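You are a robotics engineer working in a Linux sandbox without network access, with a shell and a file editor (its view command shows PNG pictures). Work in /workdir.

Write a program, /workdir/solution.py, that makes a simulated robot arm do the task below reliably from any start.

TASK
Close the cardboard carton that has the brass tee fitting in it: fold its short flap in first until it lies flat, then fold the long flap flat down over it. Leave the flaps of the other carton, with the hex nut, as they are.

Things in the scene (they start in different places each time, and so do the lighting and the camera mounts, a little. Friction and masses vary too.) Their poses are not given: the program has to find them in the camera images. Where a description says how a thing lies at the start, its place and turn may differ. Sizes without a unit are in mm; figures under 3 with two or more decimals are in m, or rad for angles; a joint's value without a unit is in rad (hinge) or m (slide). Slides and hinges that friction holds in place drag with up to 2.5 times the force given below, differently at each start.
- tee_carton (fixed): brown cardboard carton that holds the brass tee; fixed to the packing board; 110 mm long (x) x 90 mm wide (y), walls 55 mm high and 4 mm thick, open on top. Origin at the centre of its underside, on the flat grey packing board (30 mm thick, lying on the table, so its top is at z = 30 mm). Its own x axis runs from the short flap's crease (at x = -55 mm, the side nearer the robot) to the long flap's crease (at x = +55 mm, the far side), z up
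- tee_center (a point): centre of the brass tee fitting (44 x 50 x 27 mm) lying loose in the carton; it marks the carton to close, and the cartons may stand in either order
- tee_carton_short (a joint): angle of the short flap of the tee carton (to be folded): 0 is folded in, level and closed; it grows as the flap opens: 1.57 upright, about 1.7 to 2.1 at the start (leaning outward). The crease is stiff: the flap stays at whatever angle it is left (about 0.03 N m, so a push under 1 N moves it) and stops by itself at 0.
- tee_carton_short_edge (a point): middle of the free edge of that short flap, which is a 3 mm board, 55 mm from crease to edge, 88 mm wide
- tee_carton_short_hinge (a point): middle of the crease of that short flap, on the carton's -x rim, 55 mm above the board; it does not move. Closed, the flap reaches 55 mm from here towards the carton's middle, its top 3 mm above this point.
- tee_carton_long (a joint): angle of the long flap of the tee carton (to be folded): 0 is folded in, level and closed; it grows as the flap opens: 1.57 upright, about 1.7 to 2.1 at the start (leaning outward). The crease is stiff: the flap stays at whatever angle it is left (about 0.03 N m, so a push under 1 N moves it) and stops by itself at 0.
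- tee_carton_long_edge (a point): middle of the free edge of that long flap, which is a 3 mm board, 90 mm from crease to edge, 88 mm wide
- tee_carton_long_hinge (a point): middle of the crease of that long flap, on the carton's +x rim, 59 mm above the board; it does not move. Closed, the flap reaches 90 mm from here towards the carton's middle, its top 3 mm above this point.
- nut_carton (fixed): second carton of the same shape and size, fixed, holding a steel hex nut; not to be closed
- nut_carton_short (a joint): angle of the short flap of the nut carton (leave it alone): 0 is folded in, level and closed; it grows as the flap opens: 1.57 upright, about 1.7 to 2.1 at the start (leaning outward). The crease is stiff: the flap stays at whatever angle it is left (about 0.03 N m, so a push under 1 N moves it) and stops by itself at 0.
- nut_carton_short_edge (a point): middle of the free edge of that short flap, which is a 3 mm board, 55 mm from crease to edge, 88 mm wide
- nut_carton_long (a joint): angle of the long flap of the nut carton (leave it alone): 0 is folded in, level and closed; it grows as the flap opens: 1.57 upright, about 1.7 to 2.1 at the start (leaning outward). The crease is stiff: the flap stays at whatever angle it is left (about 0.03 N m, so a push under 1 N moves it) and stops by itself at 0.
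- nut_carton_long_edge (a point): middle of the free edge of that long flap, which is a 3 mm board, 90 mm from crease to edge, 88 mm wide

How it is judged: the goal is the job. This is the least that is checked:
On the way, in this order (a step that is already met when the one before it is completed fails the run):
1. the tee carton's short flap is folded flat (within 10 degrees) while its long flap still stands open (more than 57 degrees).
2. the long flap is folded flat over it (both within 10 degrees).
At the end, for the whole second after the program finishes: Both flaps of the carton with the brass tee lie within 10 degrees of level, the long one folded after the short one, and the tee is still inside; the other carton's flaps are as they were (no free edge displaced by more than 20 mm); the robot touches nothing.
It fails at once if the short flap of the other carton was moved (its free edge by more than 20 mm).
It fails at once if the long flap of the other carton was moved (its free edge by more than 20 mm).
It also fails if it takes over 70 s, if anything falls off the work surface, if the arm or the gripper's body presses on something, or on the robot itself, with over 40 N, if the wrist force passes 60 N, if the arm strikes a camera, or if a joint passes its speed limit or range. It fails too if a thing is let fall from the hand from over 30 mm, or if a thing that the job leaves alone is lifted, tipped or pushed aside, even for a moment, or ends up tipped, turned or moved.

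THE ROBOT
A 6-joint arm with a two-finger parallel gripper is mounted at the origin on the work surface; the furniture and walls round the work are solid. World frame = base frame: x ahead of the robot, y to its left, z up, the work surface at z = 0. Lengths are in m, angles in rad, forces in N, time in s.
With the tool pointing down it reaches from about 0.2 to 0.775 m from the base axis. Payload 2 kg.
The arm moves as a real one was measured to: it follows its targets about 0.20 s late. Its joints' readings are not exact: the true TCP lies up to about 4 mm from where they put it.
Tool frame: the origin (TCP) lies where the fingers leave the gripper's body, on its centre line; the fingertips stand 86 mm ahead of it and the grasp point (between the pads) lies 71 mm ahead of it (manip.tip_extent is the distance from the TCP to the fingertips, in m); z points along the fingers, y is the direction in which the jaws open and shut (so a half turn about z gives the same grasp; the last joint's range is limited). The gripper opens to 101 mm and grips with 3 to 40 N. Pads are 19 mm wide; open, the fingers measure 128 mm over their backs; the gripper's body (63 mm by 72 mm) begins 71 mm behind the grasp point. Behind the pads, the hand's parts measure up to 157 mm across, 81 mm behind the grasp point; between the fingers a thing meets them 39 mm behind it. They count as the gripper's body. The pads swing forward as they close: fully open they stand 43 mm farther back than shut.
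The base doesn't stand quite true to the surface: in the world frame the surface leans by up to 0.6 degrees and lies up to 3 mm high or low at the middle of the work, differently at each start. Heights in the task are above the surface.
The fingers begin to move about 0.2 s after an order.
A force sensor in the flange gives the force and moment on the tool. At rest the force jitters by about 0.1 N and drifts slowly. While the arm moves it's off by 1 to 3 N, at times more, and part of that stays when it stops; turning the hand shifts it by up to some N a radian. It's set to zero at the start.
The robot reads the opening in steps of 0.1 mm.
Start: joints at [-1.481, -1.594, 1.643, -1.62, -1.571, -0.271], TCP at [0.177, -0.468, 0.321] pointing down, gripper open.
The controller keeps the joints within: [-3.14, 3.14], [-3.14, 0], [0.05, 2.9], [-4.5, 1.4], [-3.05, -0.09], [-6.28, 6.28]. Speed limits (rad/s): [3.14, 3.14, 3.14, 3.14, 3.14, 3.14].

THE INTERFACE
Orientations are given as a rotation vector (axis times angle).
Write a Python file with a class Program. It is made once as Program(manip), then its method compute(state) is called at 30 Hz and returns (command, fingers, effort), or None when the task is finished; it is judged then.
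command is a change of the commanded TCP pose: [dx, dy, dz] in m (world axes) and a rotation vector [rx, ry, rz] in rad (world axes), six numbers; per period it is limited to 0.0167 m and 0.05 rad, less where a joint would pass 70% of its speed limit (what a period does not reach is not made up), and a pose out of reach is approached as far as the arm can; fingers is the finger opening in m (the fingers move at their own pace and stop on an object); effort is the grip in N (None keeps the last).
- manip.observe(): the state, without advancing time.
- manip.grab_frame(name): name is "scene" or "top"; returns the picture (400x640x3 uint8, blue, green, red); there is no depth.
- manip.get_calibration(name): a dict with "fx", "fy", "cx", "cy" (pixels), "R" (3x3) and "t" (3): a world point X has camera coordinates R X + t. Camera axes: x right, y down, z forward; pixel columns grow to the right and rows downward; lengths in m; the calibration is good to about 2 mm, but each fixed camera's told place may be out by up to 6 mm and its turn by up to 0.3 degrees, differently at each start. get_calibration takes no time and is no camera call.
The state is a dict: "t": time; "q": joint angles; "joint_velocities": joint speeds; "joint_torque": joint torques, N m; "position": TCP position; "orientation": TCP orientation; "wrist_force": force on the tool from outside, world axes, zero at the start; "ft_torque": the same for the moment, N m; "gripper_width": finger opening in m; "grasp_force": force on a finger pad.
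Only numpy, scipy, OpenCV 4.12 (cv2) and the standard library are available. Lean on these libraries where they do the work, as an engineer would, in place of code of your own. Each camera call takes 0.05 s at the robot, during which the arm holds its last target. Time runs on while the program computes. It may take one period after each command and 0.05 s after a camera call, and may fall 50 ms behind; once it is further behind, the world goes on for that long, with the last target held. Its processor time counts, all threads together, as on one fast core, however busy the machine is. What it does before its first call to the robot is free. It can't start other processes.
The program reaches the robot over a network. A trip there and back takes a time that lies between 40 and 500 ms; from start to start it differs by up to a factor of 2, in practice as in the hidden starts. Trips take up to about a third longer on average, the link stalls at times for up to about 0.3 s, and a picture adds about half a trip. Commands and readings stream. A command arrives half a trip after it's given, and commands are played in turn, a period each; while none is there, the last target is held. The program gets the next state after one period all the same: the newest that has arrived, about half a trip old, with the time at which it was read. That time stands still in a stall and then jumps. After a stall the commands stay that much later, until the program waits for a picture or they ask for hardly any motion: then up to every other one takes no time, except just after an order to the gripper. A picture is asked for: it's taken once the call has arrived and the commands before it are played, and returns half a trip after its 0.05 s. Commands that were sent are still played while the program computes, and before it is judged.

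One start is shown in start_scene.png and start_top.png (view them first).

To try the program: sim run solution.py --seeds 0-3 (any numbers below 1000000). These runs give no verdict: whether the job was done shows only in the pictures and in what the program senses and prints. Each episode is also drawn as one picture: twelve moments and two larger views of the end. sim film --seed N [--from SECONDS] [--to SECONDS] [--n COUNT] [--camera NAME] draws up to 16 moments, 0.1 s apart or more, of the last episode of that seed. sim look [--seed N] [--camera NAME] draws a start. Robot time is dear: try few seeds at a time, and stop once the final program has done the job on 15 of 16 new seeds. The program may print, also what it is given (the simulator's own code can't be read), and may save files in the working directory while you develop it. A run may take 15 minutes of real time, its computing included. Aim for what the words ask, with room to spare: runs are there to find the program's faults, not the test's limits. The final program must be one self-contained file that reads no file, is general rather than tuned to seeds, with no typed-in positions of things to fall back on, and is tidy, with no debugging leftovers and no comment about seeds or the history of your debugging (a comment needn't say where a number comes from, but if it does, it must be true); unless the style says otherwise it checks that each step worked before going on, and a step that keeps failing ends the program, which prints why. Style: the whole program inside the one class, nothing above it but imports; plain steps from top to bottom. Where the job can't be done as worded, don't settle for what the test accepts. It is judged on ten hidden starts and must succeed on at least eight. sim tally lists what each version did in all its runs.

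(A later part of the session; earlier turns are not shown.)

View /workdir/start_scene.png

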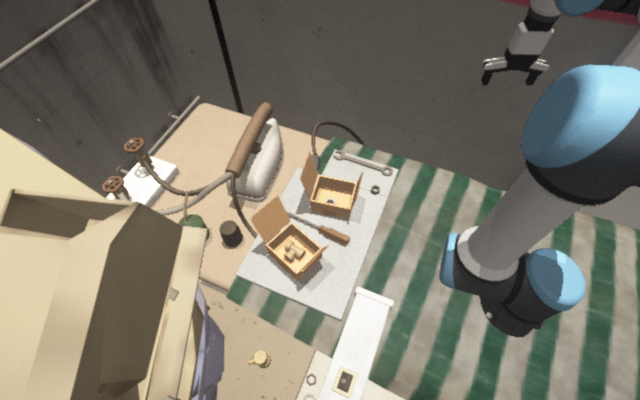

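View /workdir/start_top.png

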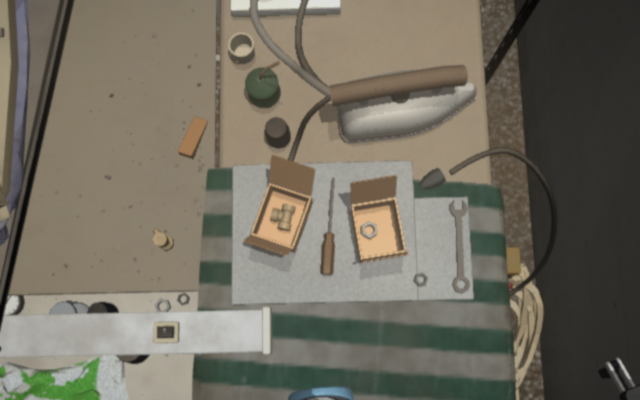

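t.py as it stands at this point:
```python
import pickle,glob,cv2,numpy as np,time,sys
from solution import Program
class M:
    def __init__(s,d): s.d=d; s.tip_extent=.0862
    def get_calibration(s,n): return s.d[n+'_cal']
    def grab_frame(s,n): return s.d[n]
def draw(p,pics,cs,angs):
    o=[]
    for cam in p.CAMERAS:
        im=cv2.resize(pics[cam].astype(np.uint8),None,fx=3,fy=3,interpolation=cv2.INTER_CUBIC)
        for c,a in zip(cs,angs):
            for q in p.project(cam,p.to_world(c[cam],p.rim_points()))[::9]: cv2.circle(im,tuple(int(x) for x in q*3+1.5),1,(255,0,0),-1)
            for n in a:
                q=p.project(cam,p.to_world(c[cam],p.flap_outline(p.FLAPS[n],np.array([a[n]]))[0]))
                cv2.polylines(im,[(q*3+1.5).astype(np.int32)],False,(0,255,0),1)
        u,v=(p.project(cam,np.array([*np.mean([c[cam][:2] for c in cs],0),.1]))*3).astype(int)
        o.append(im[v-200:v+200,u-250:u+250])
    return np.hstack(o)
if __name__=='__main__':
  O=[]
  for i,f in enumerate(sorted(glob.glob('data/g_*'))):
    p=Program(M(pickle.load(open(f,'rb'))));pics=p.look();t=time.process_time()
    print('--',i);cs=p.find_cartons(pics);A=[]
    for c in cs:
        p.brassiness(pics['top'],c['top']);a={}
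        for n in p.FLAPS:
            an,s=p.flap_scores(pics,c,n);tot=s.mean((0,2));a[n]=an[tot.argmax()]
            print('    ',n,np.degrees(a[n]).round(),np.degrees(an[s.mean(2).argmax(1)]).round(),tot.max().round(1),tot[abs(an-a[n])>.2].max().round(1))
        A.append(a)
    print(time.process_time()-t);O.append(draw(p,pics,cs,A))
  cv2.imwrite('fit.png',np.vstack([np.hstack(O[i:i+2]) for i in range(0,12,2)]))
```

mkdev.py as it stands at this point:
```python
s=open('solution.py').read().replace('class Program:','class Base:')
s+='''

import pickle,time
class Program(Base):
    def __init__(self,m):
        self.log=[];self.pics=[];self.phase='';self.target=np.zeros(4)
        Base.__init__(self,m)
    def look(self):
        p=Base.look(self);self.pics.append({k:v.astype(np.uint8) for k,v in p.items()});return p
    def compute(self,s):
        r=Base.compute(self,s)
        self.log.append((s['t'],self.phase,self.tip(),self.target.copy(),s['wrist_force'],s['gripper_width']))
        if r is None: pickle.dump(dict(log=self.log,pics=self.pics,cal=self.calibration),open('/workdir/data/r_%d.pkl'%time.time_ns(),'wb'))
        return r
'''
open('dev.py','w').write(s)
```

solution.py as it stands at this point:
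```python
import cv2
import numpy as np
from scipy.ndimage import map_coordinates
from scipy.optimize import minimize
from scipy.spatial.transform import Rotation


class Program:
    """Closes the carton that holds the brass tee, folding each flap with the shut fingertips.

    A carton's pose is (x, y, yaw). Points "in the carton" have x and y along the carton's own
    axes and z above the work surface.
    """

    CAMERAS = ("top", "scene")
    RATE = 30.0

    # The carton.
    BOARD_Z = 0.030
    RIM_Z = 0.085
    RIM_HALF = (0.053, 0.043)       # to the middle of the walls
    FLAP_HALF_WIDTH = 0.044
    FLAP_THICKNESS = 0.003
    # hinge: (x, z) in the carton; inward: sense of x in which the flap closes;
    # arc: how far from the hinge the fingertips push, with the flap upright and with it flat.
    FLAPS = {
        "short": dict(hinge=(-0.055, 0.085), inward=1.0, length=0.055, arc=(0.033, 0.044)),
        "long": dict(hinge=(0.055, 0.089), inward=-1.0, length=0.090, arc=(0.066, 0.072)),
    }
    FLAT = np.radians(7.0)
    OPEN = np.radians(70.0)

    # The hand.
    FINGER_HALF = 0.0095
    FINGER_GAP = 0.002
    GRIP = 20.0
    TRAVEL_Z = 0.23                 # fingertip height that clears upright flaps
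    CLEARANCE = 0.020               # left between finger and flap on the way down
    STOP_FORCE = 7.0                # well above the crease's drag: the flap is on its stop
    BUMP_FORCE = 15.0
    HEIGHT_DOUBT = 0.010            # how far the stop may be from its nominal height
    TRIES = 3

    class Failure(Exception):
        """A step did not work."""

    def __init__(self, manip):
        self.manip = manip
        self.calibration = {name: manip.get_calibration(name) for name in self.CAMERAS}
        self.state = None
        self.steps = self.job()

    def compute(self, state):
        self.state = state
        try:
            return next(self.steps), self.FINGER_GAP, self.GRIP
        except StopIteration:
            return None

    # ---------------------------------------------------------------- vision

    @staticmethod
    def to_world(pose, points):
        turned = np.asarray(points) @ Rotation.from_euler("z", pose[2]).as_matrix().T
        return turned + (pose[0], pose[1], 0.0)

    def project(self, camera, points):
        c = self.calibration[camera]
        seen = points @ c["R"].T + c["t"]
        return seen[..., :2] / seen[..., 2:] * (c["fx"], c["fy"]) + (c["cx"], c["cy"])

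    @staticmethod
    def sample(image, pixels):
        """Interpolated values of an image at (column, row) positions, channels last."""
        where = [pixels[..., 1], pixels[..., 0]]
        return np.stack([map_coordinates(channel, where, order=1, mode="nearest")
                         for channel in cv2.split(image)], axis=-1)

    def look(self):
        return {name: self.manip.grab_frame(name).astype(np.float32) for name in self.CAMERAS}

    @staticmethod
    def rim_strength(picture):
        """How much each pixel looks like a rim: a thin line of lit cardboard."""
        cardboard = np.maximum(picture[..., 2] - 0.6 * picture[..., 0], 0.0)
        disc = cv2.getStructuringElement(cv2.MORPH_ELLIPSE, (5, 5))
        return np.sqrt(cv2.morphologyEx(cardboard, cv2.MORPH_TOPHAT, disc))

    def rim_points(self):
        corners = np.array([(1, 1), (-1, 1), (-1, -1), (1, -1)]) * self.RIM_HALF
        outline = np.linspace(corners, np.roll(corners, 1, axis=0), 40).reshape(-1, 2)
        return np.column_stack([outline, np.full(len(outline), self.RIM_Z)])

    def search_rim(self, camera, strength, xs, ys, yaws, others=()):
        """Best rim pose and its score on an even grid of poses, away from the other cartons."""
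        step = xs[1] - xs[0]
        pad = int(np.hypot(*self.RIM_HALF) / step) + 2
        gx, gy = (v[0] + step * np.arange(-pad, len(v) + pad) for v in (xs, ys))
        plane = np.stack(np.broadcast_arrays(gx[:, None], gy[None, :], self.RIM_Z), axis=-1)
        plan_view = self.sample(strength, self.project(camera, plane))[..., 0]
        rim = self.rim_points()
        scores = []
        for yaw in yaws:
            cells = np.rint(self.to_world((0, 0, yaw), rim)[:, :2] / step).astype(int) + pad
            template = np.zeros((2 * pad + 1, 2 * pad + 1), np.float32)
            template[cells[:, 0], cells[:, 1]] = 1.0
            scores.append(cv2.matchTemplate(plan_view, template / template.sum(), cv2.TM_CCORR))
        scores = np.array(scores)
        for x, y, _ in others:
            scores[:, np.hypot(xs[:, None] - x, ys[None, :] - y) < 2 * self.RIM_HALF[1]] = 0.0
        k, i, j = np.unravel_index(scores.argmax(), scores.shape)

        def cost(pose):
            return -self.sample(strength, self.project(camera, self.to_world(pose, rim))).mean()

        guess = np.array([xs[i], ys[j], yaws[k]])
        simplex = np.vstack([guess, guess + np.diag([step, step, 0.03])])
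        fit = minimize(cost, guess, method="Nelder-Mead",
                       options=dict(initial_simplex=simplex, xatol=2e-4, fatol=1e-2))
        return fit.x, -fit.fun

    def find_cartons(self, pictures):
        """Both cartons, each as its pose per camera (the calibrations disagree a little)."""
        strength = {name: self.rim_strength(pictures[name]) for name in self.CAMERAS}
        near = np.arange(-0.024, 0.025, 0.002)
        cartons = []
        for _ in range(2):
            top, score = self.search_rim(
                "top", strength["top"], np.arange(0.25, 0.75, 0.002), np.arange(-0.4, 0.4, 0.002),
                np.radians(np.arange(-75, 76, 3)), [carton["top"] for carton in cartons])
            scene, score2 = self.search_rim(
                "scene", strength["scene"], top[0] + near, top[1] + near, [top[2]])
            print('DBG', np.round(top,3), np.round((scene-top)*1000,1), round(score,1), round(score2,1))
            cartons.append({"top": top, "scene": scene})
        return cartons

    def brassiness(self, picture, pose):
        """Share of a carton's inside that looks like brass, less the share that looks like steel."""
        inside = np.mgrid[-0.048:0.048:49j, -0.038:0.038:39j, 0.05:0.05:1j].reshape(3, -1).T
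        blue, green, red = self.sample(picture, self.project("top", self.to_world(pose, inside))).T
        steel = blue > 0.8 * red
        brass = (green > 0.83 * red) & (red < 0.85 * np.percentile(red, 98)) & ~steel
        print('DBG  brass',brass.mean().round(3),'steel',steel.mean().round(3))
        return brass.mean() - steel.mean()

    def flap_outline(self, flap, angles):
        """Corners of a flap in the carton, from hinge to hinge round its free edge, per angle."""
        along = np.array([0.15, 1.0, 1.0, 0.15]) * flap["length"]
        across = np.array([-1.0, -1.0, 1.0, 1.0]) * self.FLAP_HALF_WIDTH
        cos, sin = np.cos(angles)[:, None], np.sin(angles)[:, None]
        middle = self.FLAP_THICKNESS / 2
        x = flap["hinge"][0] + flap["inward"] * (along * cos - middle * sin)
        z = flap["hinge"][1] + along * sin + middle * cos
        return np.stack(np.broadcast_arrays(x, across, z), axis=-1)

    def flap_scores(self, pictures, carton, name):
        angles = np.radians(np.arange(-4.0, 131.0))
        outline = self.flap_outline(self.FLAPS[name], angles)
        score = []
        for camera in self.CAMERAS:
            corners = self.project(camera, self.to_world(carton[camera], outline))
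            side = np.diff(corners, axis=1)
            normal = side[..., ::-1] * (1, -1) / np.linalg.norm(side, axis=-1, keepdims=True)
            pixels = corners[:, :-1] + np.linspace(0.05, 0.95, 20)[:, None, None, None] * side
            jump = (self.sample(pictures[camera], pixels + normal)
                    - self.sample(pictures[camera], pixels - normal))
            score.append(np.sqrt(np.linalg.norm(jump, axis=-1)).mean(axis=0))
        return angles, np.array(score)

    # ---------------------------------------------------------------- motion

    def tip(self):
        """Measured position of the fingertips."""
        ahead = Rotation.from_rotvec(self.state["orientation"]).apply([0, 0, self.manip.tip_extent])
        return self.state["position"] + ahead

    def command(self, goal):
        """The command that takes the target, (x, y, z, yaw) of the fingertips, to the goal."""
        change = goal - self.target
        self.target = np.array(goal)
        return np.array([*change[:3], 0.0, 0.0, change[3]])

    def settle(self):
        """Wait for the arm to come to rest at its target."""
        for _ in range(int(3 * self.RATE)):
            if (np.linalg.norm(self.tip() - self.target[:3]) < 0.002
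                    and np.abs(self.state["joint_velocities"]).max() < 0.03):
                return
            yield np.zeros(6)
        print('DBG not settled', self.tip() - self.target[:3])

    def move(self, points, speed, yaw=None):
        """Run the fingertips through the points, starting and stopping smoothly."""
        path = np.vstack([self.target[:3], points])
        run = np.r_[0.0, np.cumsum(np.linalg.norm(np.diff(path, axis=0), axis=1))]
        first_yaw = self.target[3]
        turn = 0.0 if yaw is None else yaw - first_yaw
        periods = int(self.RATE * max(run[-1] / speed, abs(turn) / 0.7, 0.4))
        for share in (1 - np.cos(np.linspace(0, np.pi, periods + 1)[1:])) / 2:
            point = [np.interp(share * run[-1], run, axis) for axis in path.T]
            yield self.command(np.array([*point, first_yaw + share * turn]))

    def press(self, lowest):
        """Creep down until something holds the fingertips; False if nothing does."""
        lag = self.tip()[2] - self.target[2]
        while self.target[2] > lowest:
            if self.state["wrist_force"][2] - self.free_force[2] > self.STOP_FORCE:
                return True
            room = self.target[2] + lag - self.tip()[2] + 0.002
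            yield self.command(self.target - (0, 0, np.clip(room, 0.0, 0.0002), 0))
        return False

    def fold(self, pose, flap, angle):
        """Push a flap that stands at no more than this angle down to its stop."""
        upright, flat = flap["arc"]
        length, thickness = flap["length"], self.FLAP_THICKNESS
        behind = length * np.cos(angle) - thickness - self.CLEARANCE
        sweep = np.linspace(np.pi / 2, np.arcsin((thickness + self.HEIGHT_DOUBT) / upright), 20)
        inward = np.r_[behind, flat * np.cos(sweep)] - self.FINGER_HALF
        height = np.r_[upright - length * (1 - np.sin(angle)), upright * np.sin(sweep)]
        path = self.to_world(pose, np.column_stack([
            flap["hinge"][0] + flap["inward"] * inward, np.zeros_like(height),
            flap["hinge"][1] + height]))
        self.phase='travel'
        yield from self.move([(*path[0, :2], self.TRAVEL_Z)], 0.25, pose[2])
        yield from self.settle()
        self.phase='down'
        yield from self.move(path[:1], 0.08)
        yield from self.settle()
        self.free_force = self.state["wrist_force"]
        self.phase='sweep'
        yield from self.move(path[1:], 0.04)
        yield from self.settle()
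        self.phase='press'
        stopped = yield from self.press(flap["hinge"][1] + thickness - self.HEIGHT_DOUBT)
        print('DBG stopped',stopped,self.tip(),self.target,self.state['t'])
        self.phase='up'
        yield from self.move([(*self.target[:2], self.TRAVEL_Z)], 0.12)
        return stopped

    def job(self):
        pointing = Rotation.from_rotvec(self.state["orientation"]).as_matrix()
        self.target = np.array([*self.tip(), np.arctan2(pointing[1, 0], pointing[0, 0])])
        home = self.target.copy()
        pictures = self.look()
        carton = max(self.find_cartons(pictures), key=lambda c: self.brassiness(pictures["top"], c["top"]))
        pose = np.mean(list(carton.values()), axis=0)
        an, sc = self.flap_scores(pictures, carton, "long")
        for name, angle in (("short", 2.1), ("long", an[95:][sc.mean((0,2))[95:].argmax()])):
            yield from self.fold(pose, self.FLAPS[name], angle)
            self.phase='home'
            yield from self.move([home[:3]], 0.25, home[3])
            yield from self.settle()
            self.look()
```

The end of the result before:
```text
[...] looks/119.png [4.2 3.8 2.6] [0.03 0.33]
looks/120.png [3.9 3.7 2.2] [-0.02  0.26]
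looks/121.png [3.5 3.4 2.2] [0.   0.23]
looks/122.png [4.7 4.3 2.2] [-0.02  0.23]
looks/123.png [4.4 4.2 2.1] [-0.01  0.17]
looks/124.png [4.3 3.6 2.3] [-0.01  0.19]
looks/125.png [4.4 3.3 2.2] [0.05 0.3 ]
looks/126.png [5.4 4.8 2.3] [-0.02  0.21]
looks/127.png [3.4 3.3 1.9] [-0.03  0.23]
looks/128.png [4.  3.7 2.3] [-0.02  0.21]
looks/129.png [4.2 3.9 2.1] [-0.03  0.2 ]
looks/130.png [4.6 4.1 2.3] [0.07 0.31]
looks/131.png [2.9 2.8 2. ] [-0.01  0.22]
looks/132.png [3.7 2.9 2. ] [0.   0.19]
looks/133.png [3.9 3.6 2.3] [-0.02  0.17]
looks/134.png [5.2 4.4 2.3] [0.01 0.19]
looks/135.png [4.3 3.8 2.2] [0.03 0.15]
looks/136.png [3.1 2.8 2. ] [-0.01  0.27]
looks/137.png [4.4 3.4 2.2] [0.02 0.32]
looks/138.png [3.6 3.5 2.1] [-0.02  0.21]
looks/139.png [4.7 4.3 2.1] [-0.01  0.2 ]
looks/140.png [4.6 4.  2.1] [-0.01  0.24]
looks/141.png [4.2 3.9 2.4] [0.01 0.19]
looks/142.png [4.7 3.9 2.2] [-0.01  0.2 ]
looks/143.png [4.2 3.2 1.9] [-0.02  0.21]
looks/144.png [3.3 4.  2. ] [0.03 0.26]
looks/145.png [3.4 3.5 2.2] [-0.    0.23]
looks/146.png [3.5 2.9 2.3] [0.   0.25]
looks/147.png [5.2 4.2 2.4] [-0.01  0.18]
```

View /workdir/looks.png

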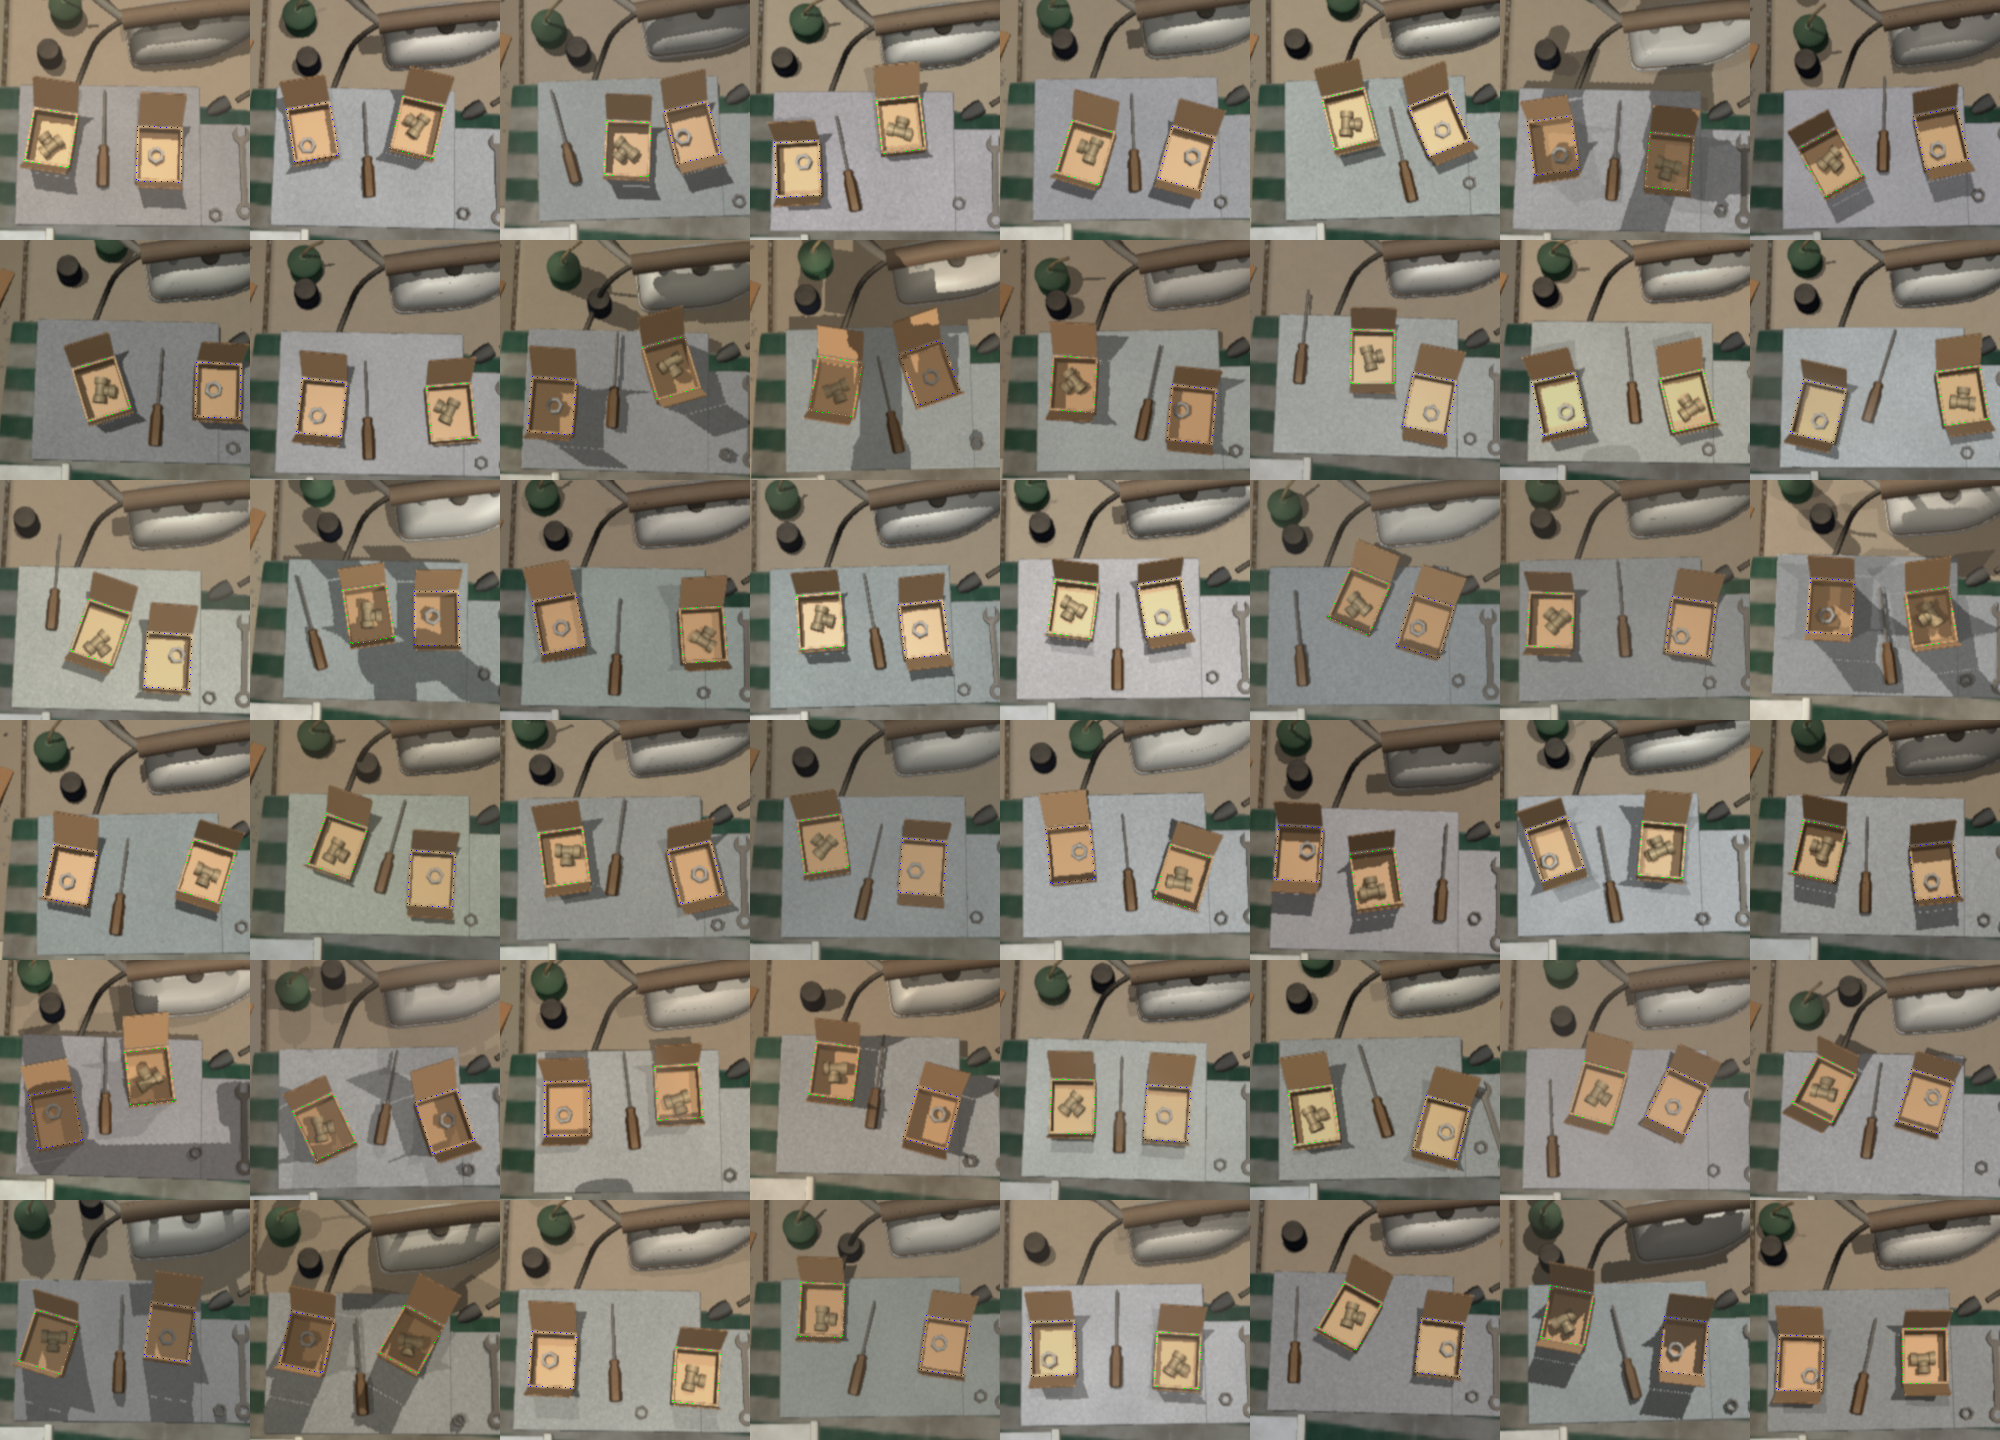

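```bash
cd /workdir; sed -i "s/sorted(glob.glob('data\/g_\*'))):/sorted(glob.glob('data\/g_*'))[int(sys.argv[1]):]):/; s/range(0,12,2)/range(0,len(O),2)/" t.py; python3 t.py 12
```

View /workdir/fit.png

```text
-- 0
DBG [0.522 0.111 0.168] [4.9 3.  0.5] 4.2 4.8
DBG [ 0.494 -0.117 -0.084] [ 5.8  3.  -4. ] 3.1 4.2
DBG  brass 0.045 steel 0.061
     short 113.0 [113. 113.] 9.9 6.3
     long 99.0 [99. 98.] 7.2 6.0
DBG  brass 0.208 steel 0.0
     short 109.0 [108. 102.] 6.2 5.0
     long 109.0 [109. 109.] 7.6 5.8
0.7265284940000001
-- 1
DBG [ 0.548 -0.099  0.306] [ -0.7   2.9 -12.1] 3.4 3.6
DBG [ 0.526  0.084 -0.189] [-13.7   6.9  -0.2] 3.3 4.1
DBG  brass 0.049 steel 0.036
     short 99.0 [ 99. 101.] 8.1 5.9
     long 117.0 [117. 117.] 7.3 4.9
DBG  brass 0.187 steel 0.0
     short 107.0 [109.  99.] 6.2 5.8
     long 128.0 [115. 128.] 5.4 5.1
0.6936033939999997
-- 2
DBG [ 0.544 -0.1   -0.504] [ 6.2  8.7 -4.4] 4.4 3.8
DBG [ 0.538  0.104 -0.193] [6.6 7.2 6.1] 4.1 5.0
DBG  brass 0.192 steel 0.0
     short 100.0 [100.  99.] 7.0 6.3
     long 121.0 [ 72. 120.] 6.2 6.1
DBG  brass 0.054 steel 0.039
     short 106.0 [103. 107.] 6.9 5.8
     long 105.0 [107.  60.] 6.9 5.4
0.643917949
-- 3
DBG [ 0.572 -0.073  0.141] [-5.7  0.3 -5.3] 4.3 4.7
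DBG [0.479 0.11  0.222] [-5.4  0.9 -0.3] 3.4 3.9
DBG  brass 0.195 steel 0.0
     short -4.0 [-4. -4.] 6.7 5.7
     long 120.0 [119. 120.] 7.7 5.5
DBG  brass 0.044 steel 0.041
     short 93.0 [96. 93.] 6.0 5.3
     long 114.0 [114. 115.] 7.4 6.0
0.608023449
-- 4
DBG [ 0.523 -0.111  0.017] [-4.7 -3.  14.7] 4.2 4.0
DBG [0.53  0.025 0.17 ] [-4.3 -4.5  2.1] 4.0 4.1
DBG  brass 0.038 steel 0.064
     short -4.0 [102.  -4.] 6.3 5.8
     long 104.0 [104.  -4.] 6.7 6.2
DBG  brass 0.21 steel 0.0
     short 104.0 [104. 104.] 8.0 5.7
     long 102.0 [ 74. 102.] 6.6 6.1
0.4830442039999996
-- 5
DBG [ 0.537 -0.118 -0.444] [-7.   6.5 -3.5] 4.0 5.7
DBG [ 0.551  0.039 -0.265] [-7.1  5.8 -5.4] 3.9 4.8
DBG  brass 0.026 steel 0.054
     short 118.0 [119. 117.] 8.1 6.9
     long 108.0 [75. 51.] 6.9 6.4
DBG  brass 0.22 steel 0.0
     short 110.0 [116. 109.] 7.9 7.1
     long 116.0 [116.  -4.] 6.6 6.5
0.5561286359999995
```

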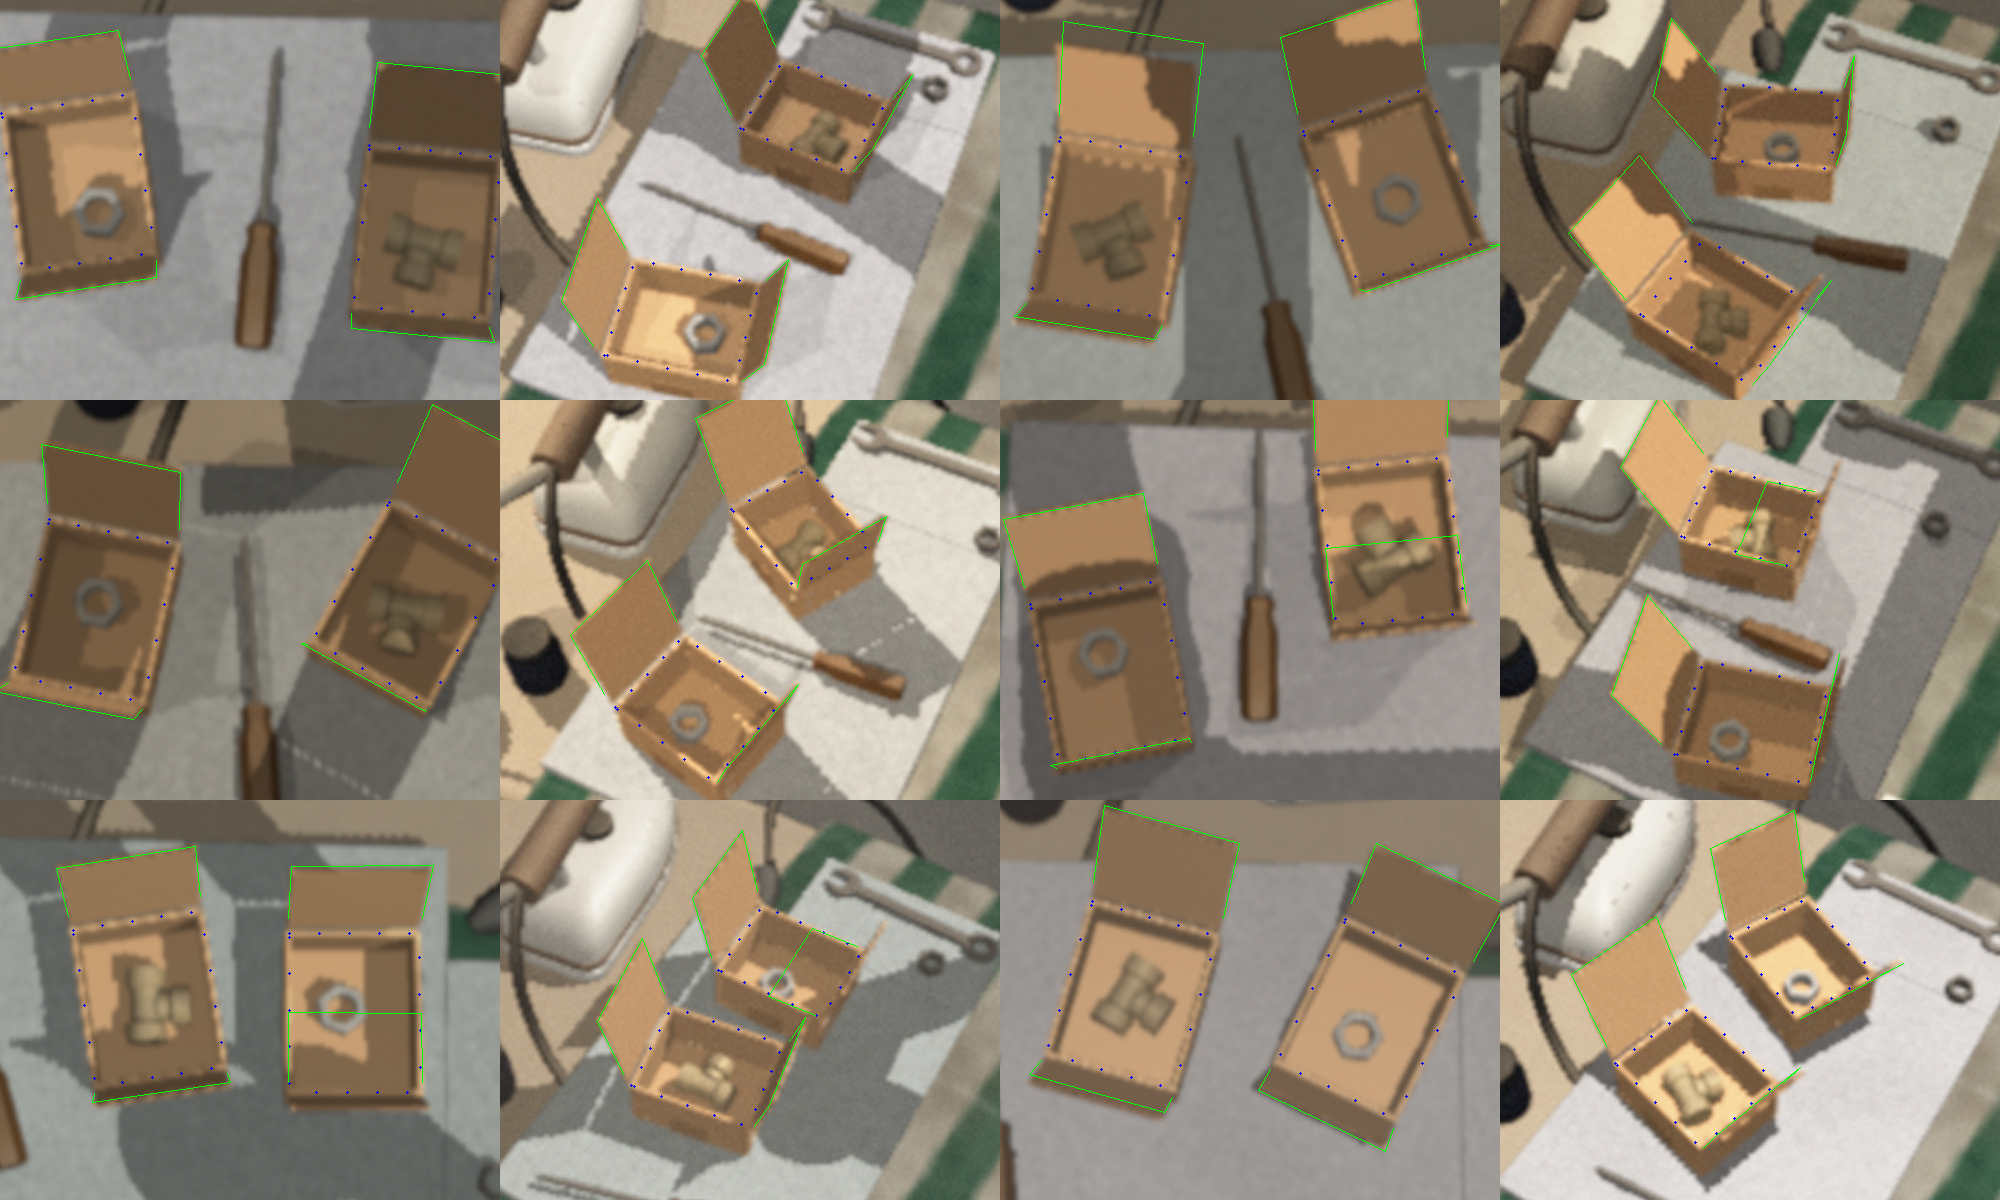

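```bash
cd /workdir; cat > solution.py <<'E'
import cv2
import numpy as np
from scipy.ndimage import map_coordinates
from scipy.optimize import minimize
from scipy.spatial.transform import Rotation


class Program:
    """Closes the carton that holds the brass tee, folding each flap with the shut fingertips.

    A carton's pose is (x, y, yaw). Points "in the carton" have x and y along the carton's own
    axes and z above the work surface. The steps are generators that yield one command a period.
    """

    CAMERAS = ("top", "scene")
    RATE = 30.0
    TRIES = 2

    # The carton.
    RIM_Z = 0.085
    RIM_HALF = (0.053, 0.043)       # to the middle of the walls
    FLAP_HALF_WIDTH = 0.044
    FLAP_THICKNESS = 0.003
    WIDEST_ANGLE = 2.1
    # hinge: (x, z) in the carton; inward: the sense of x in which the flap closes;
    # arc: how far from the hinge the fingertips push, with the flap upright and with it flat.
    SHORT = dict(name="short", hinge=(-0.055, 0.085), inward=1.0, length=0.055, arc=(0.033, 0.044))
    LONG = dict(name="long", hinge=(0.055, 0.089), inward=-1.0, length=0.090, arc=(0.066, 0.072))

    # The pictures.
    GRID = 0.002                    # spacing of the search for rims
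    LEAST_RIM_SCORE = 2.5
    LEAST_BRASS_LEAD = 0.04
    SEEN_FLAT = np.radians(15.0)    # the cameras read a lying flap only coarsely

    # The hand.
    FINGER_HALF = 0.0095
    FINGER_GAP = 0.002
    GRIP = 20.0
    TRAVEL_Z = 0.23                 # fingertip height that clears upright flaps
    CLEARANCE = 0.018               # left between finger and flap on the way down
    STOP_FORCE = 6.0                # well above the crease's drag: the flap is on its stop
    BUMP_FORCE = 15.0
    PRESS_LEAD = 0.0013             # how far the target may run ahead of the fingertips

    class Failure(Exception):
        """A step did not work."""

    def __init__(self, manip):
        self.manip = manip
        self.calibration = {name: manip.get_calibration(name) for name in self.CAMERAS}
        self.camera_shift = {name: np.zeros(3) for name in self.CAMERAS}
        self.height_error = 0.0     # felt minus nominal height of the carton
        self.height_doubt = 0.010
        self.state = None
        self.target = None          # commanded (x, y, z, yaw) of the fingertips
        self.home = None
        self.steps = self.job()

    def compute(self, state):
        self.state = state
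        try:
            return next(self.steps), self.FINGER_GAP, self.GRIP
        except StopIteration:
            print("Done: the carton with the tee is closed.")
        except self.Failure as failure:
            print(f"Giving up: {failure}.")
        return None

    # ---------------------------------------------------------------- the job

    def job(self):
        hand = Rotation.from_rotvec(self.state["orientation"]).as_matrix()
        self.target = np.array([*self.tip(), np.arctan2(hand[1, 0], hand[0, 0])])
        self.home = self.target

        # 1. Find the carton with the tee.
        pose, pictures = self.find_tee_carton()

        # 2. Fold the short flap. It is often seen edge-on, so allow for its widest opening.
        long_angle = self.flap_angle(pictures, pose, self.LONG, 90, 125)
        yield from self.close_flap(pose, self.SHORT, self.WIDEST_ANGLE)

        # 3. Fold the long flap over it, reaching no farther into the clutter behind than needed.
        yield from self.close_flap(pose, self.LONG, min(long_angle, self.WIDEST_ANGLE))

    def find_tee_carton(self):
        """The pose of the carton with the tee, and the pictures it was found in."""
        for _ in range(self.TRIES):
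            pictures = self.look()
            poses, scores = self.find_cartons(pictures)
            brass = [self.brassiness(pictures["top"], pose) for pose in poses]
            if min(scores) < self.LEAST_RIM_SCORE:
                problem = "the cameras do not show two open cartons"
            elif np.ptp(brass) < self.LEAST_BRASS_LEAD:
                problem = "it is not clear which carton holds the tee"
            else:
                return poses[np.argmax(brass)], pictures
        raise self.Failure(problem)

    def close_flap(self, pose, flap, angle):
        """Fold a flap until it is felt on its stop and, with the arm away, seen to stay down."""
        for _ in range(self.TRIES):
            try:
                yield from self.fold(pose, flap, angle)
                problem = None
            except self.Failure as failure:
                problem = str(failure)
            yield from self.withdraw()
            if problem is None:
                seen = self.flap_angle(self.look(), pose, flap, -4, 60)
                if seen < self.SEEN_FLAT:
                    print(f"The {flap['name']} flap is flat (seen at {np.degrees(seen):.0f} deg).")
                    return
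                problem = f"it is seen standing at {np.degrees(seen):.0f} deg"
            print(f"The {flap['name']} flap is not flat: {problem}.")
        raise self.Failure(f"the {flap['name']} flap would not fold flat")

    def fold(self, pose, flap, angle):
        """Go down behind a flap open by at most this angle, sweep it in and press it home."""
        upright, flat = flap["arc"]
        length, thickness = flap["length"], self.FLAP_THICKNESS
        hinge_x, hinge_z = flap["hinge"]
        sweep = np.linspace(np.pi / 2, np.arcsin((thickness + self.height_doubt) / upright), 20)
        behind = length * np.cos(angle) - thickness - self.CLEARANCE
        inward = np.r_[behind, flat * np.cos(sweep)] - self.FINGER_HALF
        height = np.r_[upright - length * (1 - np.sin(angle)), upright * np.sin(sweep)]
        path = self.to_world(pose, np.column_stack([
            hinge_x + flap["inward"] * inward, np.zeros_like(height),
            hinge_z + self.height_error + height]))

        yield from self.move([(*path[0, :2], self.TRAVEL_Z)], 0.25, yaw=pose[2])
        yield from self.settle()
        free_force = self.state["wrist_force"]
        yield from self.guarded(self.move(path[:1], 0.08), free_force)
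        yield from self.guarded(self.settle(), free_force)
        yield from self.guarded(self.move(path[1:], 0.04), free_force)
        yield from self.guarded(self.settle(), free_force)
        yield from self.press(2 * self.height_doubt, free_force)

        # The stop tells the carton's true height, so later presses need search less.
        self.height_error = self.tip()[2] - (hinge_z + thickness)
        self.height_doubt = 0.004

    def withdraw(self):
        """Lift off and go back to the start, where the arm is out of both cameras' way."""
        yield from self.move([(*self.target[:2], self.TRAVEL_Z)], 0.12)
        yield from self.move([self.home[:3]], 0.25, yaw=self.home[3])
        yield from self.settle()

    # ---------------------------------------------------------------- motion

    def tip(self):
        """Measured position of the fingertips."""
        hand = Rotation.from_rotvec(self.state["orientation"])
        return self.state["position"] + hand.apply([0.0, 0.0, self.manip.tip_extent])

    def command(self, goal):
        """The command that takes the target to the goal; the hand keeps pointing down."""
        change = goal - self.target
        self.target = goal
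        return np.array([*change[:3], 0.0, 0.0, change[3]])

    def move(self, points, speed, yaw=None):
        """Run the fingertips through the points, starting and stopping smoothly."""
        path = np.vstack([self.target[:3], points])
        run = np.r_[0.0, np.cumsum(np.linalg.norm(np.diff(path, axis=0), axis=1))]
        first_yaw = self.target[3]
        turn = 0.0 if yaw is None else yaw - first_yaw
        periods = int(self.RATE * max(run[-1] / speed, abs(turn) / 0.7, 0.4))
        for share in (1 - np.cos(np.linspace(0, np.pi, periods + 1)[1:])) / 2:
            point = [np.interp(share * run[-1], run, axis) for axis in path.T]
            yield self.command(np.array([*point, first_yaw + share * turn]))

    def settle(self):
        """Wait for the arm to catch up with its target."""
        for _ in range(int(4 * self.RATE)):
            if np.linalg.norm(self.tip() - self.target[:3]) < 0.002:
                return
            yield np.zeros(6)
        raise self.Failure("the arm did not reach its target")

    def guarded(self, motion, free_force):
        """Play a motion, breaking it off if the hand meets more than a flap's drag."""
        for command in motion:
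            yield command
            if np.linalg.norm(self.state["wrist_force"] - free_force) > self.BUMP_FORCE:
                raise self.Failure("the hand bumped into something")

    def press(self, depth, free_force):
        """Creep down to a firm stop. The small lead bounds the force however late the link is."""
        lowest = self.target[2] - depth
        for _ in range(int(20 * self.RATE)):
            if self.state["wrist_force"][2] - free_force[2] > self.STOP_FORCE:
                return
            if self.tip()[2] < lowest:
                break
            room = self.target[2] - (self.tip()[2] - self.PRESS_LEAD)
            yield self.command(self.target - (0.0, 0.0, np.clip(room, 0.0, 0.0002), 0.0))
        raise self.Failure("no stop was felt under the fingertips")

    # ---------------------------------------------------------------- vision

    def look(self):
        return {name: self.manip.grab_frame(name).astype(np.float32) for name in self.CAMERAS}

    @staticmethod
    def to_world(pose, points):
        turned = points @ Rotation.from_euler("z", pose[2]).as_matrix().T
        return turned + (pose[0], pose[1], 0.0)

    def project(self, camera, points):
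        c = self.calibration[camera]
        seen = (points + self.camera_shift[camera]) @ c["R"].T + c["t"]
        return seen[..., :2] / seen[..., 2:] * (c["fx"], c["fy"]) + (c["cx"], c["cy"])

    @staticmethod
    def sample(image, pixels):
        """Interpolated values of an image at (column, row) positions, channels last."""
        where = [pixels[..., 1], pixels[..., 0]]
        return np.stack([map_coordinates(channel, where, order=1, mode="nearest")
                         for channel in cv2.split(image)], axis=-1)

    def find_cartons(self, pictures):
        """The poses of the two cartons, and how clearly each one's rim shows."""
        strength = {name: self.rim_strength(pictures[name]) for name in self.CAMERAS}
        self.camera_shift = {name: np.zeros(3) for name in self.CAMERAS}
        near = np.arange(-12, 13) * self.GRID

        # Search the arm's reach from above.
        poses = []
        for _ in range(2):
            pose, _ = self.search_rim(
                {"top": strength["top"]}, np.arange(0.25, 0.75, self.GRID),
                np.arange(-0.4, 0.4, self.GRID), np.radians(np.arange(-75, 76, 3)), poses)
            poses.append(pose)

        # The calibrations disagree by some millimetres: have the cameras meet halfway.
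        rims = np.vstack([self.to_world(pose, self.rim_points()) for pose in poses])
        shifts = np.mgrid[-0.024:0.024:49j, -0.024:0.024:49j, 0:1].reshape(3, -1).T
        agreement = self.rim_at({"scene": strength["scene"]}, rims + shifts[:, None]).mean(axis=1)
        half = shifts[agreement.argmax()] / 2
        self.camera_shift = {"top": -half, "scene": half}

        # Fit each rim again in both pictures at once.
        fits = [self.search_rim(strength, x + near, y + near, [yaw]) for x, y, yaw in poses]
        return zip(*fits)

    @staticmethod
    def rim_strength(picture):
        """How much each pixel looks like a rim: a thin line of lit cardboard."""
        cardboard = np.maximum(picture[..., 2] - 0.6 * picture[..., 0], 0.0)
        disc = cv2.getStructuringElement(cv2.MORPH_ELLIPSE, (5, 5))
        return np.sqrt(cv2.morphologyEx(cardboard, cv2.MORPH_TOPHAT, disc))

    def rim_points(self):
        corners = np.array([(1, 1), (-1, 1), (-1, -1), (1, -1)]) * self.RIM_HALF
        outline = np.linspace(corners, np.roll(corners, 1, axis=0), 40).reshape(-1, 2)
        return np.column_stack([outline, np.full(len(outline), self.RIM_Z)])

    def rim_at(self, strength, points):
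        """Rim strength at world points, averaged over the cameras given."""
        return np.mean([self.sample(image, self.project(camera, points))[..., 0]
                        for camera, image in strength.items()], axis=0)

    def search_rim(self, strength, xs, ys, yaws, others=()):
        """The best rim pose on a grid, away from other cartons, refined; and its score."""
        pad = int(np.hypot(*self.RIM_HALF) / self.GRID) + 2
        gx, gy = (v[0] + self.GRID * np.arange(-pad, len(v) + pad) for v in (xs, ys))
        plane = np.stack(np.broadcast_arrays(gx[:, None], gy[None, :], self.RIM_Z), axis=-1)
        plan_view = self.rim_at(strength, plane)
        rim = self.rim_points()
        scores = np.zeros((len(yaws), len(xs), len(ys)))
        for k, yaw in enumerate(yaws):
            cells = np.rint(self.to_world((0, 0, yaw), rim) / self.GRID).astype(int) + pad
            template = np.zeros((2 * pad + 1, 2 * pad + 1), np.float32)
            template[cells[:, 0], cells[:, 1]] = 1.0
            scores[k] = cv2.matchTemplate(plan_view, template / template.sum(), cv2.TM_CCORR)
        for x, y, _ in others:
            scores[:, np.hypot(xs[:, None] - x, ys[None, :] - y) < 2 * self.RIM_HALF[1]] = 0.0

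        k, i, j = np.unravel_index(scores.argmax(), scores.shape)
        guess = np.array([xs[i], ys[j], yaws[k]])
        simplex = np.vstack([guess, guess + np.diag([self.GRID, self.GRID, 0.03])])
        fit = minimize(lambda pose: -self.rim_at(strength, self.to_world(pose, rim)).mean(),
                       guess, method="Nelder-Mead",
                       options=dict(initial_simplex=simplex, xatol=2e-4, fatol=1e-2))
        return fit.x, -fit.fun

    def brassiness(self, picture, pose):
        """The share of a carton's inside that looks like brass, less that like steel."""
        inside = np.mgrid[-0.048:0.048:49j, -0.038:0.038:39j, 0.05:0.05:1j].reshape(3, -1).T
        blue, green, red = self.sample(picture, self.project("top", self.to_world(pose, inside))).T
        steel = blue > 0.8 * red
        brass = (green > 0.83 * red) & (red < 0.85 * np.percentile(red, 98)) & ~steel
        return brass.mean() - steel.mean()

    def flap_outline(self, flap, angles):
        """Corners of a flap in the carton, from hinge to hinge round its free edge, per angle."""
        along = np.array([0.15, 1.0, 1.0, 0.15]) * flap["length"]
        across = np.array([-1.0, -1.0, 1.0, 1.0]) * self.FLAP_HALF_WIDTH
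        cos, sin = np.cos(angles)[:, None], np.sin(angles)[:, None]
        middle = self.FLAP_THICKNESS / 2
        x = flap["hinge"][0] + flap["inward"] * (along * cos - middle * sin)
        z = flap["hinge"][1] + along * sin + middle * cos
        return np.stack(np.broadcast_arrays(x, across, z), axis=-1)

    def flap_angle(self, pictures, pose, flap, least_degrees, most_degrees):
        """The angle in a range at which a flap's outline best follows the pictures' edges."""
        angles = np.radians(np.arange(least_degrees, most_degrees + 1))
        outline = self.to_world(pose, self.flap_outline(flap, angles))
        score = np.zeros(len(angles))
        for camera, picture in pictures.items():
            corners = self.project(camera, outline)
            sides = np.diff(corners, axis=1)
            normals = sides[..., ::-1] * (1, -1) / np.linalg.norm(sides, axis=-1, keepdims=True)
            pixels = corners[:, :-1] + np.linspace(0.05, 0.95, 20)[:, None, None, None] * sides
            jump = self.sample(picture, pixels + normals) - self.sample(picture, pixels - normals)
            score += np.sqrt(np.linalg.norm(jump, axis=-1)).mean(axis=(0, 2))
        return angles[score.argmax()]
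E
cat > t.py <<'E'
import pickle,glob,cv2,numpy as np,time,sys
from solution import Program
class M:
    def __init__(s,d): s.d=d; s.tip_extent=.0862
    def get_calibration(s,n): return s.d[n+'_cal']
    def grab_frame(s,n): return s.d[n]
if __name__=='__main__':
  for i,f in enumerate(sorted(glob.glob('data/g_*'))):
    p=Program(M(pickle.load(open(f,'rb'))));pics=p.look()
    poses,sc=p.find_cartons(pics)
    print(i,p.camera_shift['scene'][:2]*2000,*[(np.round(q,3).tolist(),round(float(s),1),round(float(p.brassiness(pics['top'],q)),2),round(np.degrees(p.flap_angle(pics,q,p.LONG,90,125)))) for q,s in zip(poses,sc)])
E
python3 t.py
cat > mkdev.py <<'E'
import sys
s=open('solution.py').read().replace('class Program:','class Base:')
s+='''

import pickle,time,inspect
class Program(Base):
    def __init__(self,m):
        self.log=[];self.pics=[]
        Base.__init__(self,m)
    def look(self):
        p=Base.look(self);self.pics.append({k:v.astype(np.uint8) for k,v in p.items()});return p
    def press(self,d,f):
        t=self.state['t']
        yield from Base.press(self,d,f)
        print('press',round(t,1),round(self.state['t'],1),'z',round(self.tip()[2]*1000,1))
    def compute(self,s):
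        r=Base.compute(self,s)
        g=self.steps;ph=''
        while g is not None and hasattr(g,'gi_yieldfrom'): ph=g.__name__;g=g.gi_yieldfrom
        self.log.append((s['t'],ph,self.tip(),self.target.copy(),s['wrist_force'],s['gripper_width']))
        if r is None: pickle.dump(dict(log=self.log,pics=self.pics,cal=self.calibration),open('/workdir/data/r_%d.pkl'%time.time_ns(),'wb'))
        return r
'''
if len(sys.argv)>1: s+=open(sys.argv[1]).read()
open('dev.py','w').write(s)
E
python3 mkdev.py; sim run dev.py --seeds 111,132,11,8
```

```text
0 [ 6. -3.] ([0.573, -0.121, 0.393], 5.1, 0.19, 102) ([0.519, 0.093, -0.333], 4.4, 0.01, 115)
1 [-9. -2.] ([0.54, -0.118, 0.124], 5.1, -0.02, 98) ([0.586, 0.102, 0.102], 4.5, 0.22, 105)
2 [1. 7.] ([0.481, 0.126, 0.089], 4.6, -0.02, 97) ([0.514, -0.11, 0.012], 4.6, 0.23, 114)
3 [-9.  8.] ([0.547, 0.082, -0.511], 5.6, 0.2, 108) ([0.513, -0.119, -0.002], 4.5, -0.03, 105)
4 [7. 1.] ([0.52, 0.113, -0.223], 4.1, 0.05, 110) ([0.482, -0.13, -0.504], 4.1, 0.28, 113)
5 [ 5. -3.] ([0.502, -0.12, -0.161], 4.3, 0.0, 115) ([0.507, 0.107, -0.19], 4.1, 0.27, 103)
6 [-7.  3.] ([0.504, 0.118, 0.162], 4.6, -0.01, 102) ([0.504, -0.074, 0.033], 4.4, 0.25, 112)
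7 [3. 2.] ([0.539, -0.128, 0.067], 4.2, 0.0, 113) ([0.492, 0.08, -0.056], 3.8, 0.29, 118)
8 [-12.   4.] ([0.531, 0.114, 0.121], 4.1, 0.02, 104) ([0.581, -0.085, 0.275], 4.2, 0.27, 105)
9 [5. 2.] ([0.518, -0.098, 0.151], 4.2, 0.05, 119) ([0.548, 0.096, 0.105], 4.1, 0.22, 112)
10 [0. 0.] ([0.495, 0.102, 0.203], 5.0, 0.2, 102) ([0.495, -0.133, 0.245], 5.0, -0.02, 103)
11 [4. 2.] ([0.512, 0.001, -0.656], 4.4, 0.18, 116) ([0.443, -0.128, -0.38], 4.5, -0.03, 120)
12 [5. 3.] ([0.525, 0.112, 0.168], 4.5, -0.02, 99) ([0.497, -0.115, -0.084], 3.6, 0.21, 109)
13 [-1.  4.] ([0.548, -0.098, 0.304], 3.4, 0.01, 117) ([0.525, 0.086, -0.189], 3.5, 0.19, 115)
14 [7. 8.] ([0.548, -0.096, -0.503], 4.1, 0.19, 121) ([0.541, 0.108, -0.193], 4.5, 0.01, 105)
15 [-6.  1.] ([0.569, -0.072, 0.14], 4.5, 0.19, 120) ([0.476, 0.11, 0.221], 3.6, 0.0, 114)
16 [-4. -4.] ([0.521, -0.113, 0.022], 4.1, -0.03, 104) ([0.528, 0.023, 0.171], 4.0, 0.21, 102)
17 [-7.  6.] ([0.533, -0.114, -0.445], 4.8, -0.03, 108) ([0.547, 0.042, -0.267], 4.4, 0.22, 116)
seed 111: ran (35.76 s, 0.22 s of it while the program computed)
  peaks (forces smoothed over 0.04 s; joint_speed as a share of its limit): {'wrist_N': 14.19, 'joint_speed': 0.36}
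  printed:
    press 8.9 12.4 z 91.2
    The short flap is flat (seen at 2 deg).
    press 26.9 29.1 z 95.2
    The long flap is flat (seen at -3 deg).
    Done: the carton with the tee is closed.
seed 132: ran (38.65 s, 0.26 s of it while the program computed)
  peaks (forces smoothed over 0.04 s; joint_speed as a share of its limit): {'wrist_N': 14.08, 'joint_speed': 0.28}
  printed:
    press 9.2 13.3 z 92.1
    The short flap is flat (seen at 1 deg).
    press 28.8 31.6 z 96.2
    The long flap is flat (seen at 3 deg).
    Done: the carton with the tee is closed.
seed 11: ran (39.91 s, 0.18 s of it while the program computed)
  peaks (forces smoothed over 0.04 s; joint_speed as a share of its limit): {'wrist_N': 15.52, 'joint_speed': 0.33}
  printed:
    press 9.1 15.9 z 86.4
    The short flap is flat (seen at -1 deg).
    press 30.4 33.0 z 90.4
    The long flap is flat (seen at 3 deg).
    Done: the carton with the tee is closed.
seed 8: ran (38.4 s, 0.21 s of it while the program computed)
  peaks (forces smoothed over 0.04 s; joint_speed as a share of its limit): {'wrist_N': 14.32, 'joint_speed': 0.34}
  printed:
    press 9.1 14.2 z 89.0
    The short flap is flat (seen at 1 deg).
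    press 29.2 31.6 z 92.9
    The long flap is flat (seen at 5 deg).
    Done: the carton with the tee is closed.
seed 8 drawn, picture: /workdir/pics/film_23_8.png
seed 11 drawn, picture: /workdir/pics/film_23_11.png
seed 111 drawn, picture: /workdir/pics/film_23_111.png
seed 132 drawn, picture: /workdir/pics/film_23_132.png
4 run
```

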